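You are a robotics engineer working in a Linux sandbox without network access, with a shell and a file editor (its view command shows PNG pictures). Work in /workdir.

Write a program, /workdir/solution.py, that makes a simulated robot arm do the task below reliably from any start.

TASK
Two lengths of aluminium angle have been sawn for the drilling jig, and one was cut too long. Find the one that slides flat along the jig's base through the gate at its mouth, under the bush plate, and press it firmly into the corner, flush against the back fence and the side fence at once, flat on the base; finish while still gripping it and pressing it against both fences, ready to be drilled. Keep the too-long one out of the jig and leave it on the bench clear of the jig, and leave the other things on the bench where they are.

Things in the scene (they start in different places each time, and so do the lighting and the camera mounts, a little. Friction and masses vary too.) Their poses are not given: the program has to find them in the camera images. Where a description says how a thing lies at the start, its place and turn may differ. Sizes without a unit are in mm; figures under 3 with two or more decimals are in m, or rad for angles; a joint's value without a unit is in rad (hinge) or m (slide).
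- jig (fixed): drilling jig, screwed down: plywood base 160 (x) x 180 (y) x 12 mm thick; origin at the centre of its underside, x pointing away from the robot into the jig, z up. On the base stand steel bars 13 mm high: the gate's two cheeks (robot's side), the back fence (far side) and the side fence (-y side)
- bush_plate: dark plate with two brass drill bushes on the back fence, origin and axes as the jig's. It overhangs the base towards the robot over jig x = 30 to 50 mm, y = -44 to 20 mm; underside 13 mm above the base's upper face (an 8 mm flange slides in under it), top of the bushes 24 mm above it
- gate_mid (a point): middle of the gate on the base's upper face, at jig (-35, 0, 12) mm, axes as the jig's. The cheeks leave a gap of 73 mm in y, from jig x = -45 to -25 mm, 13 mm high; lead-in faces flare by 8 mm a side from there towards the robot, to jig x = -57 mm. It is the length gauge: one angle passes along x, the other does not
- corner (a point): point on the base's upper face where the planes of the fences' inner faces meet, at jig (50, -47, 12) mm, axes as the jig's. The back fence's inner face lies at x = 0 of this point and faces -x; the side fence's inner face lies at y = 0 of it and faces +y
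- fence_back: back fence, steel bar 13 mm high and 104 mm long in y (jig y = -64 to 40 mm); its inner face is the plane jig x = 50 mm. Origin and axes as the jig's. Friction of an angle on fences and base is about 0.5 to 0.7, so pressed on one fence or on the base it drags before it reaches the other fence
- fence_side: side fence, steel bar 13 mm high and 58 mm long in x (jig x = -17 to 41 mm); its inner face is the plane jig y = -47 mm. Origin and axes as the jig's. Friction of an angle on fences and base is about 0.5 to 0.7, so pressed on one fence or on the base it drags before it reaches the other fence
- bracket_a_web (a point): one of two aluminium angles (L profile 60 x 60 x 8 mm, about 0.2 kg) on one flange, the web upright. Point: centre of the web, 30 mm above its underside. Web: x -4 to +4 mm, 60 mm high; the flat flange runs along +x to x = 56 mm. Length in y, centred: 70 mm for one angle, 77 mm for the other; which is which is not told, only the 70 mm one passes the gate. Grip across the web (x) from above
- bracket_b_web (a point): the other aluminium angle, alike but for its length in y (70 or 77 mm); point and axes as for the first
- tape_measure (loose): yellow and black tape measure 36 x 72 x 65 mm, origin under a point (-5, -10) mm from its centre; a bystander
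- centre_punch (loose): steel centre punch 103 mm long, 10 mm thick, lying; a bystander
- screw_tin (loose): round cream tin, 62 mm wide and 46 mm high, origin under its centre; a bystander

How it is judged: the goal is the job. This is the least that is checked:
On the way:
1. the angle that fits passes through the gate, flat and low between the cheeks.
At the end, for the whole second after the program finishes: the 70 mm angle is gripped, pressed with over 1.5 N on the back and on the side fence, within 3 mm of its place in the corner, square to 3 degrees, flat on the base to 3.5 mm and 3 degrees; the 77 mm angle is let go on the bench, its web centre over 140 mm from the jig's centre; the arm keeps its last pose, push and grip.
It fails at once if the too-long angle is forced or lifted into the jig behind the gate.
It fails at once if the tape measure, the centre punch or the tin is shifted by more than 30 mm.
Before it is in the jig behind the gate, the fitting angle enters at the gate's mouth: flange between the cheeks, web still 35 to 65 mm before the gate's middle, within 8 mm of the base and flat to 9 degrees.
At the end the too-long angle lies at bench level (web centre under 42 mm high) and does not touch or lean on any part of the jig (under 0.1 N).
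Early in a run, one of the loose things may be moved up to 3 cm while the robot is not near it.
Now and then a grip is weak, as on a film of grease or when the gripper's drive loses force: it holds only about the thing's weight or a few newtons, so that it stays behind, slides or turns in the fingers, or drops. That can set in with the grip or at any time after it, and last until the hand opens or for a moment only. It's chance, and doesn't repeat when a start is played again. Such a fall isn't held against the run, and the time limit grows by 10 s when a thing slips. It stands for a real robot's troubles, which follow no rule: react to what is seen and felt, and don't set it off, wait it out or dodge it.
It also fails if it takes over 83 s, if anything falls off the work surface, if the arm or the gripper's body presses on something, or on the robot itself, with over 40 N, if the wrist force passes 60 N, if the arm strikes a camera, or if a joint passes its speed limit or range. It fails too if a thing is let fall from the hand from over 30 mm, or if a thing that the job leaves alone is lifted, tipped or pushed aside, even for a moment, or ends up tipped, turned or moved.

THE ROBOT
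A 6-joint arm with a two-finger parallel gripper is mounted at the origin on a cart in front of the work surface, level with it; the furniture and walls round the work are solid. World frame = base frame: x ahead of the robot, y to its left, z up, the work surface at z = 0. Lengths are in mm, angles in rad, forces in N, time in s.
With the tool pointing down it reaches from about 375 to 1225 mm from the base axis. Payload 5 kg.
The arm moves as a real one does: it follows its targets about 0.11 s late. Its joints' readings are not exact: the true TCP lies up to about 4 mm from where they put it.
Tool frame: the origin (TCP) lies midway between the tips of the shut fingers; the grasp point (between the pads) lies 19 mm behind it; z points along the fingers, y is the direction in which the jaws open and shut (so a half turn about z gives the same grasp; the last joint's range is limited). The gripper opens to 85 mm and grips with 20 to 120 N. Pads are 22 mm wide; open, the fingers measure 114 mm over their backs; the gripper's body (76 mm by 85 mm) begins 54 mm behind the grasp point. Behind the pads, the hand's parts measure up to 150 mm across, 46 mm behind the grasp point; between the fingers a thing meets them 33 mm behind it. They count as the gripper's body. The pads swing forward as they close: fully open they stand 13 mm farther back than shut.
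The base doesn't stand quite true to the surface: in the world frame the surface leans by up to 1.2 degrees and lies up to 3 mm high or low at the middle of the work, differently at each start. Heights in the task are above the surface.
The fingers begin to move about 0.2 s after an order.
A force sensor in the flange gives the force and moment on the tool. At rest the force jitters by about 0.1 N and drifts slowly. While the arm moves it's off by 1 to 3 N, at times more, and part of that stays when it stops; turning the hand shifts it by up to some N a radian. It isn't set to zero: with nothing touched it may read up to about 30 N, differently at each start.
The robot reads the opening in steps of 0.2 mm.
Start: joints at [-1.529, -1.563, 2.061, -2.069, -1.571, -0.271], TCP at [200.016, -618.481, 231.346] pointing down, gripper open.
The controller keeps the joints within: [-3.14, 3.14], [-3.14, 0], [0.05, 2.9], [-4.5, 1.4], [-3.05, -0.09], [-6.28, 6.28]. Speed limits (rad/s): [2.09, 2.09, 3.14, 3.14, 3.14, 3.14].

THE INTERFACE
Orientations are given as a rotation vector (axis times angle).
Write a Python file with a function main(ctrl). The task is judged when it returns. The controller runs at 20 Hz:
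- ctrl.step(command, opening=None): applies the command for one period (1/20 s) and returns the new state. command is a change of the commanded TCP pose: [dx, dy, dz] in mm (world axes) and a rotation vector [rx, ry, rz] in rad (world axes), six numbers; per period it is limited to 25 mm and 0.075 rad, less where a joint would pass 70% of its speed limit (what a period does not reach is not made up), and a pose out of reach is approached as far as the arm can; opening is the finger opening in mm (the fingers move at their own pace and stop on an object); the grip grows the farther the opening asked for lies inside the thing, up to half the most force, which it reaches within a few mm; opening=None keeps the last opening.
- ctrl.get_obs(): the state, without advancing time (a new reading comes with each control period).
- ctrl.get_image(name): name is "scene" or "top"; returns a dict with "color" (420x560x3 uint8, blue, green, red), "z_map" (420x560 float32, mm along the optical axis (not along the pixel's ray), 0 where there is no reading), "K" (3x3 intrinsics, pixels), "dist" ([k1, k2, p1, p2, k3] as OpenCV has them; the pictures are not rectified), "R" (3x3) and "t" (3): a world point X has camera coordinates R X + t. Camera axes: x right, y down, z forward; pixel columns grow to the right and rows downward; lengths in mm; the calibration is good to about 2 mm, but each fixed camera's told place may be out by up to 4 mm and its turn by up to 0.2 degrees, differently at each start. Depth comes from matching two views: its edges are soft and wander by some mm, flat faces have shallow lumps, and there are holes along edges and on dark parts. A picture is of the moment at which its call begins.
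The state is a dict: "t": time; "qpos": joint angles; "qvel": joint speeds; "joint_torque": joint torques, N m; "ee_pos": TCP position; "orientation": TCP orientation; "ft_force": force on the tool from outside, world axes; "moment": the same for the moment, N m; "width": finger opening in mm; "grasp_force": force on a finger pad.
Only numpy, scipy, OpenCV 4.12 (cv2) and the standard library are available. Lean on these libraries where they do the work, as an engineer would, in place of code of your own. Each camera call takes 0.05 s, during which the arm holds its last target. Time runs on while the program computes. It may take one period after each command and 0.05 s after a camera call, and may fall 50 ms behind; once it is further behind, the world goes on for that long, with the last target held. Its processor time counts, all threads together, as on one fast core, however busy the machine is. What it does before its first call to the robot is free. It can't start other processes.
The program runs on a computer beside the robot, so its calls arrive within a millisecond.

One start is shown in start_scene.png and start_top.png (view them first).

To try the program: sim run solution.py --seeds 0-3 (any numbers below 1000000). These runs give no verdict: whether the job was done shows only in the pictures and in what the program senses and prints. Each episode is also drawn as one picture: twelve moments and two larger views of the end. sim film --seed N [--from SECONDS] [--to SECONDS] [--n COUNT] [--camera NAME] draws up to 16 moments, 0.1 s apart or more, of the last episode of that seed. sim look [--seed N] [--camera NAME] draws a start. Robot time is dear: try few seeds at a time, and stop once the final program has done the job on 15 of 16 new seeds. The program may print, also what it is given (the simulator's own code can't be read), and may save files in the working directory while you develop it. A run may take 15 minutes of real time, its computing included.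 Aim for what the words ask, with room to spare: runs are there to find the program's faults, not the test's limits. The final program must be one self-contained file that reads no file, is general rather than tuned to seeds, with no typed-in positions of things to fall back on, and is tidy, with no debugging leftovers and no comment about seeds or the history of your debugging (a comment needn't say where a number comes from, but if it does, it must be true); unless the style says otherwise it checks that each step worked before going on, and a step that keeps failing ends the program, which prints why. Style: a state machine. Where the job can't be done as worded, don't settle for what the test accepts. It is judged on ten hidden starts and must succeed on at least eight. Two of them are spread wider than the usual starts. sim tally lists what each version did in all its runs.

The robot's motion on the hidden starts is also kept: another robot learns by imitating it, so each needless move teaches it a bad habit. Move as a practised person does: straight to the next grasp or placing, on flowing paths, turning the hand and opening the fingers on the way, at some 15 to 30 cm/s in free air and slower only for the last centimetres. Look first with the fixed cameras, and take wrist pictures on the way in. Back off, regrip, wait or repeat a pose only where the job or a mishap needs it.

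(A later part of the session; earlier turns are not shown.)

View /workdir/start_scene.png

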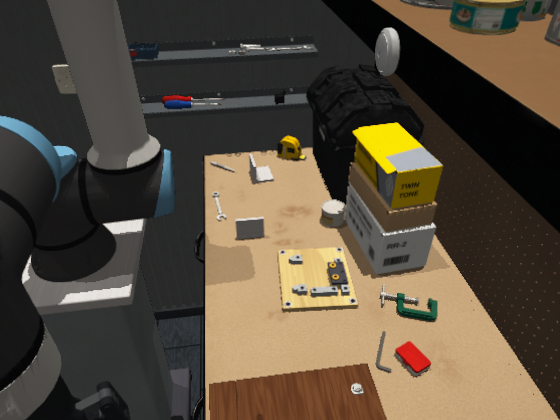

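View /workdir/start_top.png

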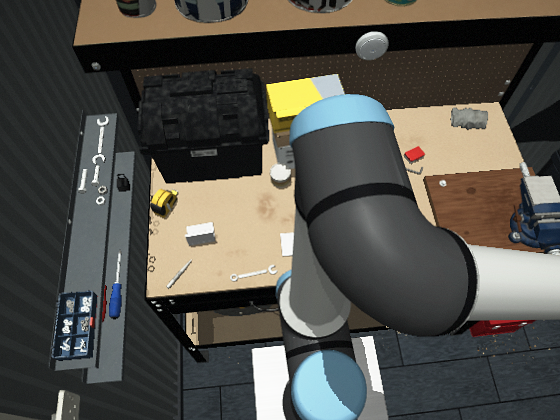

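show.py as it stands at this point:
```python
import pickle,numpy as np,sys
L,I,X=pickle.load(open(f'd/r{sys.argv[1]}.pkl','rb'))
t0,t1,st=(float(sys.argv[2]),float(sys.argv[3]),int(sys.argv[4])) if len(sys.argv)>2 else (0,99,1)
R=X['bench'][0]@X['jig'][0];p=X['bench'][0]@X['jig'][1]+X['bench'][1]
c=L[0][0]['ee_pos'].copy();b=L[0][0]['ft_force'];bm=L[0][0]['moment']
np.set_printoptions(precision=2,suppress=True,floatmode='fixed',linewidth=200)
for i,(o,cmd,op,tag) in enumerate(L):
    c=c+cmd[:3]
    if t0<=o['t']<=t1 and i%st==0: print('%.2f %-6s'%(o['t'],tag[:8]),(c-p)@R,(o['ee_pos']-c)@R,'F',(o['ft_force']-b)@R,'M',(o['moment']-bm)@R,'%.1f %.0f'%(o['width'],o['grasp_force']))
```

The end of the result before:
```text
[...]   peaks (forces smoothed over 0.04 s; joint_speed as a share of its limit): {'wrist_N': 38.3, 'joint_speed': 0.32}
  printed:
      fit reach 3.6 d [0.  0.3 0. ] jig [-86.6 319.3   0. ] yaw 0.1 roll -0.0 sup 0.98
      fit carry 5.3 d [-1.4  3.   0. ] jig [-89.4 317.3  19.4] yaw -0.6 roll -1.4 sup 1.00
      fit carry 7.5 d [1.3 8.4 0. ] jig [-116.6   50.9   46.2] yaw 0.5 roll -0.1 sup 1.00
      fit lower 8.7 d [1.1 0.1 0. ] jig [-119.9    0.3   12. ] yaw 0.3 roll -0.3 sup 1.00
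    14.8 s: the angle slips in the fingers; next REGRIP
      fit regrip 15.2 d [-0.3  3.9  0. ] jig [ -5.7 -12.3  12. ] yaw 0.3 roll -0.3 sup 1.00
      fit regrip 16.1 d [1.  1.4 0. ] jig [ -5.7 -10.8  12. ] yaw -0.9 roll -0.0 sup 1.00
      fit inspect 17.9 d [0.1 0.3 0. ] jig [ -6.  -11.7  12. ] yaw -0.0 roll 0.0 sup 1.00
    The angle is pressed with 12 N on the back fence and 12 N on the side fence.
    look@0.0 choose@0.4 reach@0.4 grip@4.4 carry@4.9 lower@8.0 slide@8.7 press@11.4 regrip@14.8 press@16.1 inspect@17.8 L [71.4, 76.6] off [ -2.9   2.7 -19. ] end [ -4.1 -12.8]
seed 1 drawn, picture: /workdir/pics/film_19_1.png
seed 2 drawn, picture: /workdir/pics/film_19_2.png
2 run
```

```bash
cd /workdir; python3 show.py 1 6.3 14 2; echo; python3 show.py 2 11.2 18 2
```

View /workdir/pics/film_19_2.png

```text
6.38 lower  [-123.29    1.94   34.02] [-0.11  0.14  0.70] F [-0.81  0.32 -1.96] M [-0.02 -0.03  0.02] 7.3 58
6.47 lower  [-123.29    1.94   33.22] [-0.10  0.13  0.71] F [ 0.15 -0.01 -2.01] M [-0.01 -0.03  0.03] 7.3 58
6.58 lower  [-123.29    1.94   32.42] [-0.10  0.13  0.71] F [ 0.02  0.37 -1.72] M [-0.01 -0.03  0.04] 7.3 58
6.67 lower  [-123.29    1.94   31.62] [-0.10  0.13  0.71] F [ 0.10 -0.03 -1.62] M [-0.01 -0.03  0.03] 7.3 58
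6.78 lower  [-123.29    1.94   30.82] [-0.10  0.13  0.71] F [-0.01  0.02 -1.60] M [-0.02 -0.03  0.03] 7.3 58
6.88 lower  [-123.29    1.94   31.30] [ 0.05 -0.12 -0.31] F [-1.78  2.22  9.87] M [0.57 0.13 0.11] 7.3 60
7.03 slide  [-121.79    2.01   31.43] [-1.30  0.02 -0.18] F [-0.02  0.04 -1.39] M [-0.03  0.02  0.04] 7.3 58
7.12 slide  [-118.29    2.01   31.38] [-3.33  0.14 -0.09] F [-0.81  0.12 -1.32] M [-0.01  0.03  0.03] 7.3 58
7.22 slide  [-115.33    2.01   31.31] [-3.19  0.12 -0.04] F [-0.51 -0.64 -2.14] M [-0.03 -0.03  0.03] 7.3 58
7.33 slide  [-113.67    2.01   31.25] [-2.03  0.05  0.01] F [-1.11 -0.33 -0.03] M [-0.02  0.02  0.02] 7.3 58
7.42 slide  [-112.37    2.01   31.25] [-1.49 -0.01  0.00] F [-1.54 -0.28  0.68] M [0.00 0.08 0.02] 7.3 59
7.53 slide  [-111.07    2.01   31.26] [-1.39 -0.02 -0.01] F [-1.74 -0.03  0.64] M [-0.02  0.10  0.02] 7.3 59
7.62 slide  [-109.77    2.01   31.27] [-1.38 -0.01 -0.01] F [-1.07 -0.00  0.17] M [-0.00  0.09  0.02] 7.3 59
7.72 slide  [-108.47    2.01   31.27] [-1.38 -0.01 -0.00] F [-0.63 -0.33  0.74] M [-0.01  0.09  0.03] 7.3 59
7.83 slide  [-107.17    2.01   31.28] [-1.38 -0.01 -0.02] F [-1.04  0.25  1.12] M [-0.02  0.09  0.03] 7.3 59
7.92 slide  [-105.87    2.01   31.29] [-1.39 -0.00 -0.02] F [-1.25 -0.56  0.32] M [-0.01  0.08  0.02] 7.3 59
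8.03 slide  [-104.57    2.01   31.29] [-1.39  0.00 -0.02] F [-0.82 -0.06  0.46] M [-0.02  0.10  0.03] 7.3 59
8.12 slide  [-103.27    2.01   31.30] [-1.39  0.00 -0.02] F [-0.58 -0.24  0.57] M [-0.01  0.10  0.03] 7.3 59
8.22 slide  [-101.97    2.01   31.31] [-1.39  0.00 -0.02] F [-1.00  0.18  0.27] M [-0.00  0.09  0.03] 7.3 59
8.32 slide  [-100.17    2.01   31.30] [-1.88  0.01 -0.01] F [-1.33 -0.05  0.62] M [-0.01  0.14  0.02] 7.3 59
8.43 slide  [-96.37   2.01  31.32] [-3.62  0.00 -0.03] F [-1.77 -0.15  0.51] M [-0.00  0.19  0.02] 7.3 59
8.53 slide  [-90.57   2.01  31.32] [-5.66  0.00 -0.02] F [-1.64  0.17  0.23] M [-0.01  0.19  0.02] 7.3 59
8.62 slide  [-84.07   2.01  31.32] [-6.60 -0.01  0.00] F [-1.00  0.57  0.71] M [-0.01  0.17  0.02] 7.3 59
8.72 slide  [-77.57   2.01  31.32] [-6.76 -0.05  0.02] F [-1.07 -0.02  0.37] M [0.00 0.18 0.02] 7.3 59
8.82 slide  [-71.07   2.01  31.33] [-6.77 -0.06  0.02] F [-1.62 -0.89  1.30] M [-0.01  0.21  0.01] 7.3 59
8.93 slide  [-64.57   2.01  31.35] [-6.77 -0.06  0.00] F [-1.66  0.12  0.53] M [0.00 0.19 0.03] 7.3 59
9.03 slide  [-58.07   2.01  31.36] [-6.78 -0.04  0.01] F [-1.35 -0.96  0.33] M [0.01 0.18 0.03] 7.3 59
9.12 slide  [-51.57   2.01  31.36] [-6.77 -0.05  0.02] F [-1.77 -0.08  1.68] M [-0.00  0.19  0.02] 7.3 59
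9.22 slide  [-45.07   2.01  31.39] [-6.77 -0.06  0.00] F [-0.38  0.11  1.23] M [0.01 0.17 0.03] 7.3 59
9.32 slide  [-38.57   2.01  31.41] [-6.77 -0.05  0.01] F [-1.46  0.20  1.19] M [0.01 0.16 0.02] 7.3 59
9.43 slide  [-32.07   2.01  31.42] [-6.76 -0.05  0.01] F [-1.33 -0.11  0.55] M [-0.00  0.13  0.02] 7.3 59
9.53 slide  [-25.57   2.01  31.43] [-6.76 -0.05  0.01] F [-1.63  0.33  0.81] M [0.00 0.13 0.02] 7.3 59
9.62 slide  [-19.25   2.01  31.46] [-6.58 -0.06  0.00] F [-1.20 -0.57  1.68] M [-0.00  0.12  0.03] 7.3 59
9.72 press  [-15.22  -1.49  31.48] [-4.65  2.79 -0.00] F [-0.69  0.32  1.13] M [0.15 0.07 0.03] 7.3 59
9.82 press  [-12.95  -4.56  31.51] [-2.75  3.10 -0.01] F [-0.27  0.52  0.79] M [0.11 0.01 0.03] 7.3 59
9.93 press  [-11.67  -6.29  31.52] [-1.56  2.02 -0.00] F [-0.96  0.55  0.36] M [0.10 0.01 0.03] 7.3 59
10.03 press  [-10.95  -7.26  31.51] [-0.90  1.11  0.02] F [-0.72  0.49  1.06] M [0.14 0.04 0.04] 7.3 59
10.12 press  [-10.95  -7.81  31.54] [-0.18  0.64 -0.00] F [-0.34  0.69  1.51] M [ 0.15 -0.01  0.05] 7.3 59
10.22 press  [-10.95  -8.21  31.57] [-0.03  0.47 -0.02] F [0.10 0.43 0.48] M [ 0.14 -0.07  0.05] 7.3 59
10.32 press  [-10.95  -8.61  31.57] [-0.02  0.45 -0.02] F [0.07 0.36 0.41] M [ 0.12 -0.08  0.04] 7.3 59
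10.43 press  [-10.95  -9.01  31.57] [-0.03  0.46 -0.02] F [0.03 0.64 0.54] M [ 0.12 -0.08  0.04] 7.3 59
10.53 press  [-10.95  -9.41  31.57] [-0.02  0.45 -0.02] F [-0.03  0.81  0.44] M [ 0.13 -0.07  0.05] 7.3 59
10.62 press  [-10.95  -9.81  31.57] [-0.02  0.45 -0.02] F [ 0.41  0.62 -0.06] M [ 0.12 -0.07  0.05] 7.3 59
10.72 press  [-10.95 -10.21  31.56] [-0.03  0.45 -0.01] F [0.14 0.57 0.13] M [ 0.13 -0.07  0.05] 7.3 59
10.82 press  [-10.95 -10.61  31.55] [-0.02  0.44 -0.01] F [0.14 0.98 0.54] M [ 0.13 -0.06  0.05] 7.3 59
10.93 press  [-10.95 -11.01  31.56] [-0.02  0.44 -0.01] F [0.37 0.69 0.40] M [ 0.14 -0.06  0.05] 7.3 59
11.03 press  [-10.95 -11.41  31.57] [-0.02  0.44 -0.02] F [0.47 0.93 0.39] M [ 0.14 -0.05  0.05] 7.3 59
11.12 press  [-10.95 -11.81  31.56] [-0.02  0.45 -0.01] F [ 0.49  0.92 -0.02] M [ 0.13 -0.06  0.06] 7.3 59
11.22 press  [-10.72 -11.99  31.63] [-0.24  0.45 -0.09] F [-1.94  7.87  8.11] M [2.06 0.48 0.00] 7.3 60
11.32 press  [-10.32 -11.87  31.86] [-0.47  0.39 -0.29] F [-2.76  7.05  6.06] M [ 1.85  0.73 -0.06] 7.3 60
11.43 press  [ -9.92 -11.81  31.97] [-0.60  0.34 -0.32] F [-0.35  2.70 -1.24] M [0.76 0.15 0.01] 7.3 59
11.53 press  [ -9.52 -11.86  31.91] [-0.63  0.40 -0.23] F [-0.18  1.94 -2.03] M [0.65 0.08 0.01] 7.3 58
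11.62 press  [ -9.12 -11.91  31.86] [-0.63  0.43 -0.21] F [-1.26  3.65  0.27] M [ 1.06  0.25 -0.01] 7.3 59
11.72 press  [ -8.72 -11.91  31.87] [-0.63  0.44 -0.24] F [-2.05  4.53  2.04] M [ 1.31  0.40 -0.04] 7.3 59
11.82 press  [ -8.32 -11.89  31.91] [-0.63  0.42 -0.27] F [-1.80  4.01  0.86] M [ 1.17  0.32 -0.03] 7.3 59
11.93 press  [ -7.92 -11.90  31.92] [-0.64  0.42 -0.26] F [-2.04  3.57  0.70] M [ 1.11  0.46 -0.03] 7.3 59
12.03 press  [ -7.52 -11.90  31.99] [-0.90  0.46 -0.38] F [-10.71   5.61   8.42] M [ 1.61  2.69 -0.08] 7.3 60
12.12 press  [ -7.50 -12.11  32.26] [-0.84  0.67 -0.59] F [-13.65   5.56   8.89] M [ 1.60  3.53 -0.10] 7.3 60
12.22 press  [ -7.51 -12.34  32.48] [-0.84  0.81 -0.70] F [-10.71   5.09   4.25] M [ 1.46  2.79 -0.11] 7.3 59
12.32 press  [ -7.43 -12.57  32.57] [-0.91  0.97 -0.72] F [-9.80  5.65  2.44] M [ 1.65  2.62 -0.10] 7.3 59
12.43 press  [ -7.35 -12.77  32.65] [-0.98  1.12 -0.78] F [-11.50   8.46   5.34] M [ 2.40  2.97 -0.13] 7.3 59
12.53 press  [ -7.32 -12.90  32.81] [-1.01  1.20 -0.90] F [-11.71   9.52   5.39] M [ 2.69  3.03 -0.13] 7.3 60
12.62 press  [ -7.27 -13.00  32.94] [-1.05  1.27 -0.97] F [-10.48   9.23   2.76] M [ 2.61  2.75 -0.14] 7.3 59
12.72 press  [ -7.19 -13.11  33.00] [-1.12  1.35 -1.00] F [-10.63   9.64   2.18] M [ 2.75  2.77 -0.13] 7.3 59
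12.82 press  [ -7.13 -13.20  33.06] [-1.16  1.42 -1.04] F [-11.62  10.92   3.27] M [ 3.04  3.00 -0.14] 7.3 59
12.93 press  [ -7.09 -13.26  33.15] [-1.19  1.46 -1.10] F [-11.69  10.91   2.93] M [ 3.13  3.05 -0.14] 7.3 59
13.03 press  [ -7.05 -13.32  33.22] [-1.22  1.51 -1.14] F [-11.60  11.13   2.31] M [ 3.16  3.01 -0.13] 7.3 59
13.12 press  [ -7.01 -13.38  33.27] [-1.25  1.54 -1.16] F [-11.40  11.39   2.06] M [ 3.25  3.05 -0.14] 7.3 59
13.22 press  [ -6.97 -13.43  33.31] [-1.28  1.58 -1.19] F [-11.95  11.45   1.76] M [ 3.31  3.13 -0.13] 7.3 59
13.32 press  [ -6.95 -13.47  33.35] [-1.30  1.62 -1.21] F [-11.94  11.80   1.81] M [ 3.39  3.20 -0.13] 7.3 59
13.43 press  [ -6.92 -13.50  33.40] [-1.32  1.64 -1.24] F [-11.93  11.98   1.68] M [ 3.46  3.21 -0.13] 7.3 59
13.53 press  [ -6.90 -13.53  33.44] [-1.34  1.66 -1.26] F [-12.01  12.00   1.38] M [ 3.44  3.23 -0.14] 7.3 59

11.26 slide  [-20.18  -9.94  31.95] [-6.78  0.03 -0.05] F [-2.76  1.18 -0.30] M [-0.15  0.69 -0.12] 7.3 59
11.36 slide  [-13.92  -9.94  31.94] [-6.54  0.03 -0.04] F [-3.42  0.43 -0.88] M [-0.15  0.66 -0.12] 7.3 59
11.46 press  [ -9.98 -13.44  31.92] [-4.57  2.85 -0.03] F [-3.00  1.74  0.29] M [-0.03  0.64 -0.13] 7.3 59
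11.56 press  [ -7.76 -16.50  31.92] [-2.69  3.08 -0.02] F [-2.76  1.52 -0.01] M [-0.04  0.62 -0.12] 7.3 59
11.66 press  [ -6.51 -18.22  31.91] [-1.50  2.04 -0.01] F [-2.69  1.56  0.62] M [-0.02  0.65 -0.12] 7.3 59
11.76 press  [ -5.81 -19.19  31.93] [-0.82  1.19 -0.01] F [-2.33  2.16  1.59] M [ 0.02  0.69 -0.12] 7.3 59
11.86 press  [ -5.81 -19.74  31.97] [-0.15  0.69 -0.04] F [-2.28  1.77  0.56] M [ 0.00  0.60 -0.12] 7.3 59
11.96 press  [ -5.81 -20.14  31.98] [-0.02  0.50 -0.04] F [-2.22  1.78  0.42] M [-0.01  0.54 -0.12] 7.3 59
12.06 press  [ -5.81 -20.54  31.98] [-0.01  0.48 -0.05] F [-2.07  1.54 -0.18] M [-0.02  0.53 -0.12] 7.3 59
12.16 press  [ -5.81 -20.94  31.97] [-0.01  0.48 -0.03] F [-2.22  1.91 -0.31] M [-0.01  0.55 -0.12] 7.3 59
12.26 press  [ -5.81 -21.34  31.96] [-0.00  0.47 -0.02] F [-2.07  1.64  0.05] M [ 0.02  0.54 -0.12] 7.3 59
12.36 press  [ -5.81 -21.74  31.95] [ 0.00  0.47 -0.02] F [-2.00  2.08  0.39] M [ 0.03  0.54 -0.12] 7.3 59
12.46 press  [ -5.81 -22.14  31.95] [ 0.02  0.47 -0.02] F [-1.76  1.73  0.39] M [ 0.03  0.54 -0.12] 7.3 59
12.56 press  [ -5.81 -22.54  31.96] [ 0.02  0.55 -0.02] F [-2.23  4.83  2.39] M [ 0.86  0.58 -0.13] 7.3 59
12.66 press  [ -5.81 -22.94  32.01] [ 0.01  0.66 -0.08] F [-1.83  4.92  1.73] M [ 0.95  0.44 -0.13] 7.3 59
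12.76 press  [ -5.81 -23.34  32.06] [ 0.00  0.69 -0.10] F [-1.80  4.78  1.42] M [ 0.94  0.40 -0.12] 7.3 59
12.86 press  [ -5.81 -23.74  32.09] [ 0.00  0.70 -0.11] F [-2.00  5.03  1.34] M [ 0.95  0.38 -0.13] 7.3 59
12.96 press  [ -5.81 -24.14  32.13] [ 0.00  0.70 -0.10] F [-1.49  5.05  1.21] M [ 0.95  0.39 -0.12] 7.3 59
13.06 press  [ -5.58 -24.33  32.15] [-0.22  0.51 -0.10] F [-1.84  5.16  1.13] M [ 0.96  0.45 -0.12] 7.3 59
13.16 press  [ -5.18 -24.32  32.20] [-0.50  0.39 -0.17] F [-4.74  5.79  3.25] M [ 1.14  1.16 -0.18] 7.3 59
13.26 press  [ -4.78 -24.31  32.27] [-0.60  0.37 -0.24] F [-4.27  5.25  1.56] M [ 0.93  0.99 -0.18] 7.3 59
13.36 press  [ -4.38 -24.31  32.29] [-0.62  0.34 -0.23] F [-3.43  3.90 -0.13] M [ 0.66  0.83 -0.16] 7.3 59
13.46 press  [ -3.98 -24.35  32.28] [-0.62  0.35 -0.20] F [-3.67  3.60 -0.03] M [ 0.70  0.83 -0.17] 7.3 59
13.56 press  [ -3.58 -24.38  32.28] [-0.62  0.36 -0.21] F [-4.20  4.49  0.76] M [ 0.84  0.92 -0.16] 7.3 59
13.66 press  [ -3.18 -24.39  32.29] [-0.63  0.36 -0.22] F [-3.61  4.79  0.54] M [ 0.81  0.91 -0.16] 7.3 59
13.76 press  [ -2.78 -24.40  32.30] [-0.63  0.35 -0.21] F [-3.46  4.26 -0.06] M [ 0.75  0.89 -0.16] 7.3 59
13.86 press  [ -2.38 -24.42  32.29] [-0.63  0.35 -0.20] F [-3.34  4.24  0.08] M [ 0.81  0.93 -0.17] 7.3 59
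13.96 press  [ -1.98 -24.44  32.34] [-0.88  0.39 -0.35] F [-9.52  4.73  3.52] M [ 0.72  2.55 -0.19] 7.3 59
14.06 press  [ -1.85 -24.73  32.44] [-0.93  0.66 -0.53] F [-12.08   4.34   3.82] M [ 0.75  3.24 -0.18] 7.3 60
14.16 press  [ -1.77 -25.00  32.54] [-1.01  0.76 -0.65] F [-12.28   5.10   3.38] M [ 0.92  3.38 -0.18] 7.3 60
14.26 press  [ -1.69 -25.27  32.63] [-1.06  0.88 -0.72] F [-11.82   5.60   1.80] M [ 1.04  3.26 -0.18] 7.3 59
14.36 press  [ -1.59 -25.52  32.67] [-1.12  0.92 -0.74] F [-12.22   5.60   1.46] M [ 1.05  3.34 -0.18] 7.3 59
14.46 press  [ -1.51 -25.76  32.70] [-1.18  0.96 -0.79] F [-12.79   6.14   1.48] M [ 1.10  3.52 -0.18] 7.3 59
14.56 press  [ -1.45 -26.00  32.74] [-1.22  0.98 -0.82] F [-13.07   6.02   1.24] M [ 1.12  3.62 -0.18] 7.3 59
14.66 press  [ -1.39 -26.24  32.77] [-1.26  1.00 -0.86] F [-13.13   6.45   1.33] M [ 1.11  3.70 -0.18] 7.3 59
14.76 press  [ -1.34 -26.47  32.80] [-1.29  1.02 -0.88] F [-13.53   6.11   0.82] M [ 1.13  3.78 -0.18] 7.3 59
14.86 regrip [ -2.04 -26.16  32.80] [-0.67  0.55 -0.79] F [-8.54  3.38 -2.89] M [ 0.40  2.39 -0.19] 7.3 59
14.96 regrip [ -2.04 -26.16  32.80] [-0.72  0.45 -0.61] F [-7.11  2.68 -3.17] M [ 0.24  2.01 -0.17] 7.3 59
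15.06 regrip [ -2.04 -26.16  32.80] [-0.38  0.25 -0.33] F [-2.41  1.55  0.26] M [-0.15  0.49 -0.11] 13.3 0
15.21 regrip [ -2.04 -25.39  32.69] [ 0.04 -0.70  0.10] F [-2.75  1.43 -0.12] M [-0.16  0.50 -0.12] 22.0 0
15.31 regrip [ -2.04 -20.38  31.98] [ 0.09 -4.35  0.64] F [-2.55  0.85  0.32] M [-0.22  0.52 -0.12] 22.0 0
15.41 regrip [ -2.04 -15.33  31.26] [ 0.07 -5.07  0.74] F [-1.79  0.70  0.74] M [-0.13  0.51 -0.13] 22.0 0
15.51 regrip [ -2.04 -13.51  31.00] [ 0.01 -2.41  0.33] F [-3.01  1.75  0.44] M [-0.07  0.50 -0.12] 22.0 0
15.61 regrip [ -2.04 -13.51  31.00] [-0.01 -0.38  0.04] F [-2.58  0.99  0.29] M [-0.10  0.50 -0.12] 22.0 0
15.71 regrip [ -2.04 -13.51  31.00] [ 0.01 -0.02 -0.00] F [-2.30  0.63  0.10] M [-0.13  0.50 -0.13] 22.0 0
15.81 regrip [ -2.04 -13.51  31.00] [0.03 0.02 0.00] F [-2.35  0.65 -0.13] M [-0.13  0.51 -0.13] 22.0 0
15.91 regrip [ -2.04 -13.51  31.00] [-0.02 -0.00 -0.01] F [-43.26   4.24  36.27] M [ 0.85 12.01 -0.17] 8.9 22
16.01 regrip [ -2.04 -13.51  31.00] [-0.77 -0.03 -0.00] F [-24.50   1.74  23.72] M [ 0.22  6.51 -0.22] 7.3 59
16.16 press  [ -2.54 -13.91  31.58] [-0.35  0.28 -0.52] F [-15.20   0.35   9.20] M [-0.22  4.02 -0.22] 7.3 58
16.26 press  [ -2.65 -14.31  31.63] [-0.33  0.59 -0.41] F [-4.66  0.92 -2.26] M [-0.02  1.30 -0.19] 7.3 58
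16.36 press  [ -2.59 -14.71  31.53] [-0.43  0.75 -0.26] F [-4.34  4.70 -0.75] M [ 1.01  1.19 -0.21] 7.3 59
16.46 press  [ -2.38 -15.02  31.43] [-0.63  0.97 -0.29] F [-6.88 11.37  5.95] M [ 2.72  1.87 -0.22] 7.3 59
16.56 press  [ -2.16 -15.06  31.62] [-0.79  0.99 -0.51] F [-12.17  15.12  13.71] M [ 3.66  3.35 -0.25] 7.3 61
16.66 press  [ -2.05 -15.03  31.92] [-0.86  1.00 -0.74] F [-10.43  12.66   7.39] M [ 3.01  2.93 -0.24] 7.3 60
16.76 press  [ -1.88 -15.09  32.01] [-1.01  1.07 -0.75] F [-9.38 10.69  2.76] M [ 2.70  2.55 -0.25] 7.3 59
16.86 press  [ -1.70 -15.18  32.02] [-1.16  1.14 -0.76] F [-12.35  11.89   5.60] M [ 3.02  3.27 -0.24] 7.3 60
16.96 press  [ -1.61 -15.23  32.14] [-1.22  1.19 -0.88] F [-14.44  12.99   7.62] M [ 3.24  3.82 -0.25] 7.3 60
17.06 press  [ -1.57 -15.26  32.27] [-1.25  1.22 -0.96] F [-12.80  11.98   4.25] M [ 3.04  3.51 -0.25] 7.3 60
17.16 press  [ -1.48 -15.32  32.30] [-1.33  1.26 -0.96] F [-12.93  11.91   3.17] M [ 3.02  3.49 -0.24] 7.3 59
17.26 press  [ -1.41 -15.37  32.33] [-1.39  1.30 -0.99] F [-14.61  12.84   5.00] M [ 3.25  3.89 -0.24] 7.3 60
17.36 press  [ -1.38 -15.40  32.40] [-1.41  1.31 -1.05] F [-14.84  12.90   4.78] M [ 3.28  3.94 -0.24] 7.3 60
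17.46 press  [ -1.34 -15.43  32.45] [-1.43  1.33 -1.07] F [-14.04  12.52   3.02] M [ 3.19  3.82 -0.24] 7.3 59
17.56 press  [ -1.29 -15.47  32.46] [-1.48  1.36 -1.07] F [-14.42  12.76   3.43] M [ 3.26  3.91 -0.25] 7.3 59
17.66 press  [ -1.26 -15.50  32.49] [-1.50  1.37 -1.09] F [-15.33  13.10   4.10] M [ 3.37  4.14 -0.25] 7.3 59
17.76 press  [ -1.25 -15.53  32.53] [-1.52  1.39 -1.12] F [-14.71  13.24   3.55] M [ 3.35  4.06 -0.25] 7.3 59
17.91 inspect [ -1.23 -15.54  32.55] [-1.53  1.38 -1.12] F [-15.03  12.94   3.11] M [ 3.31  4.06 -0.25] 7.3 59
```

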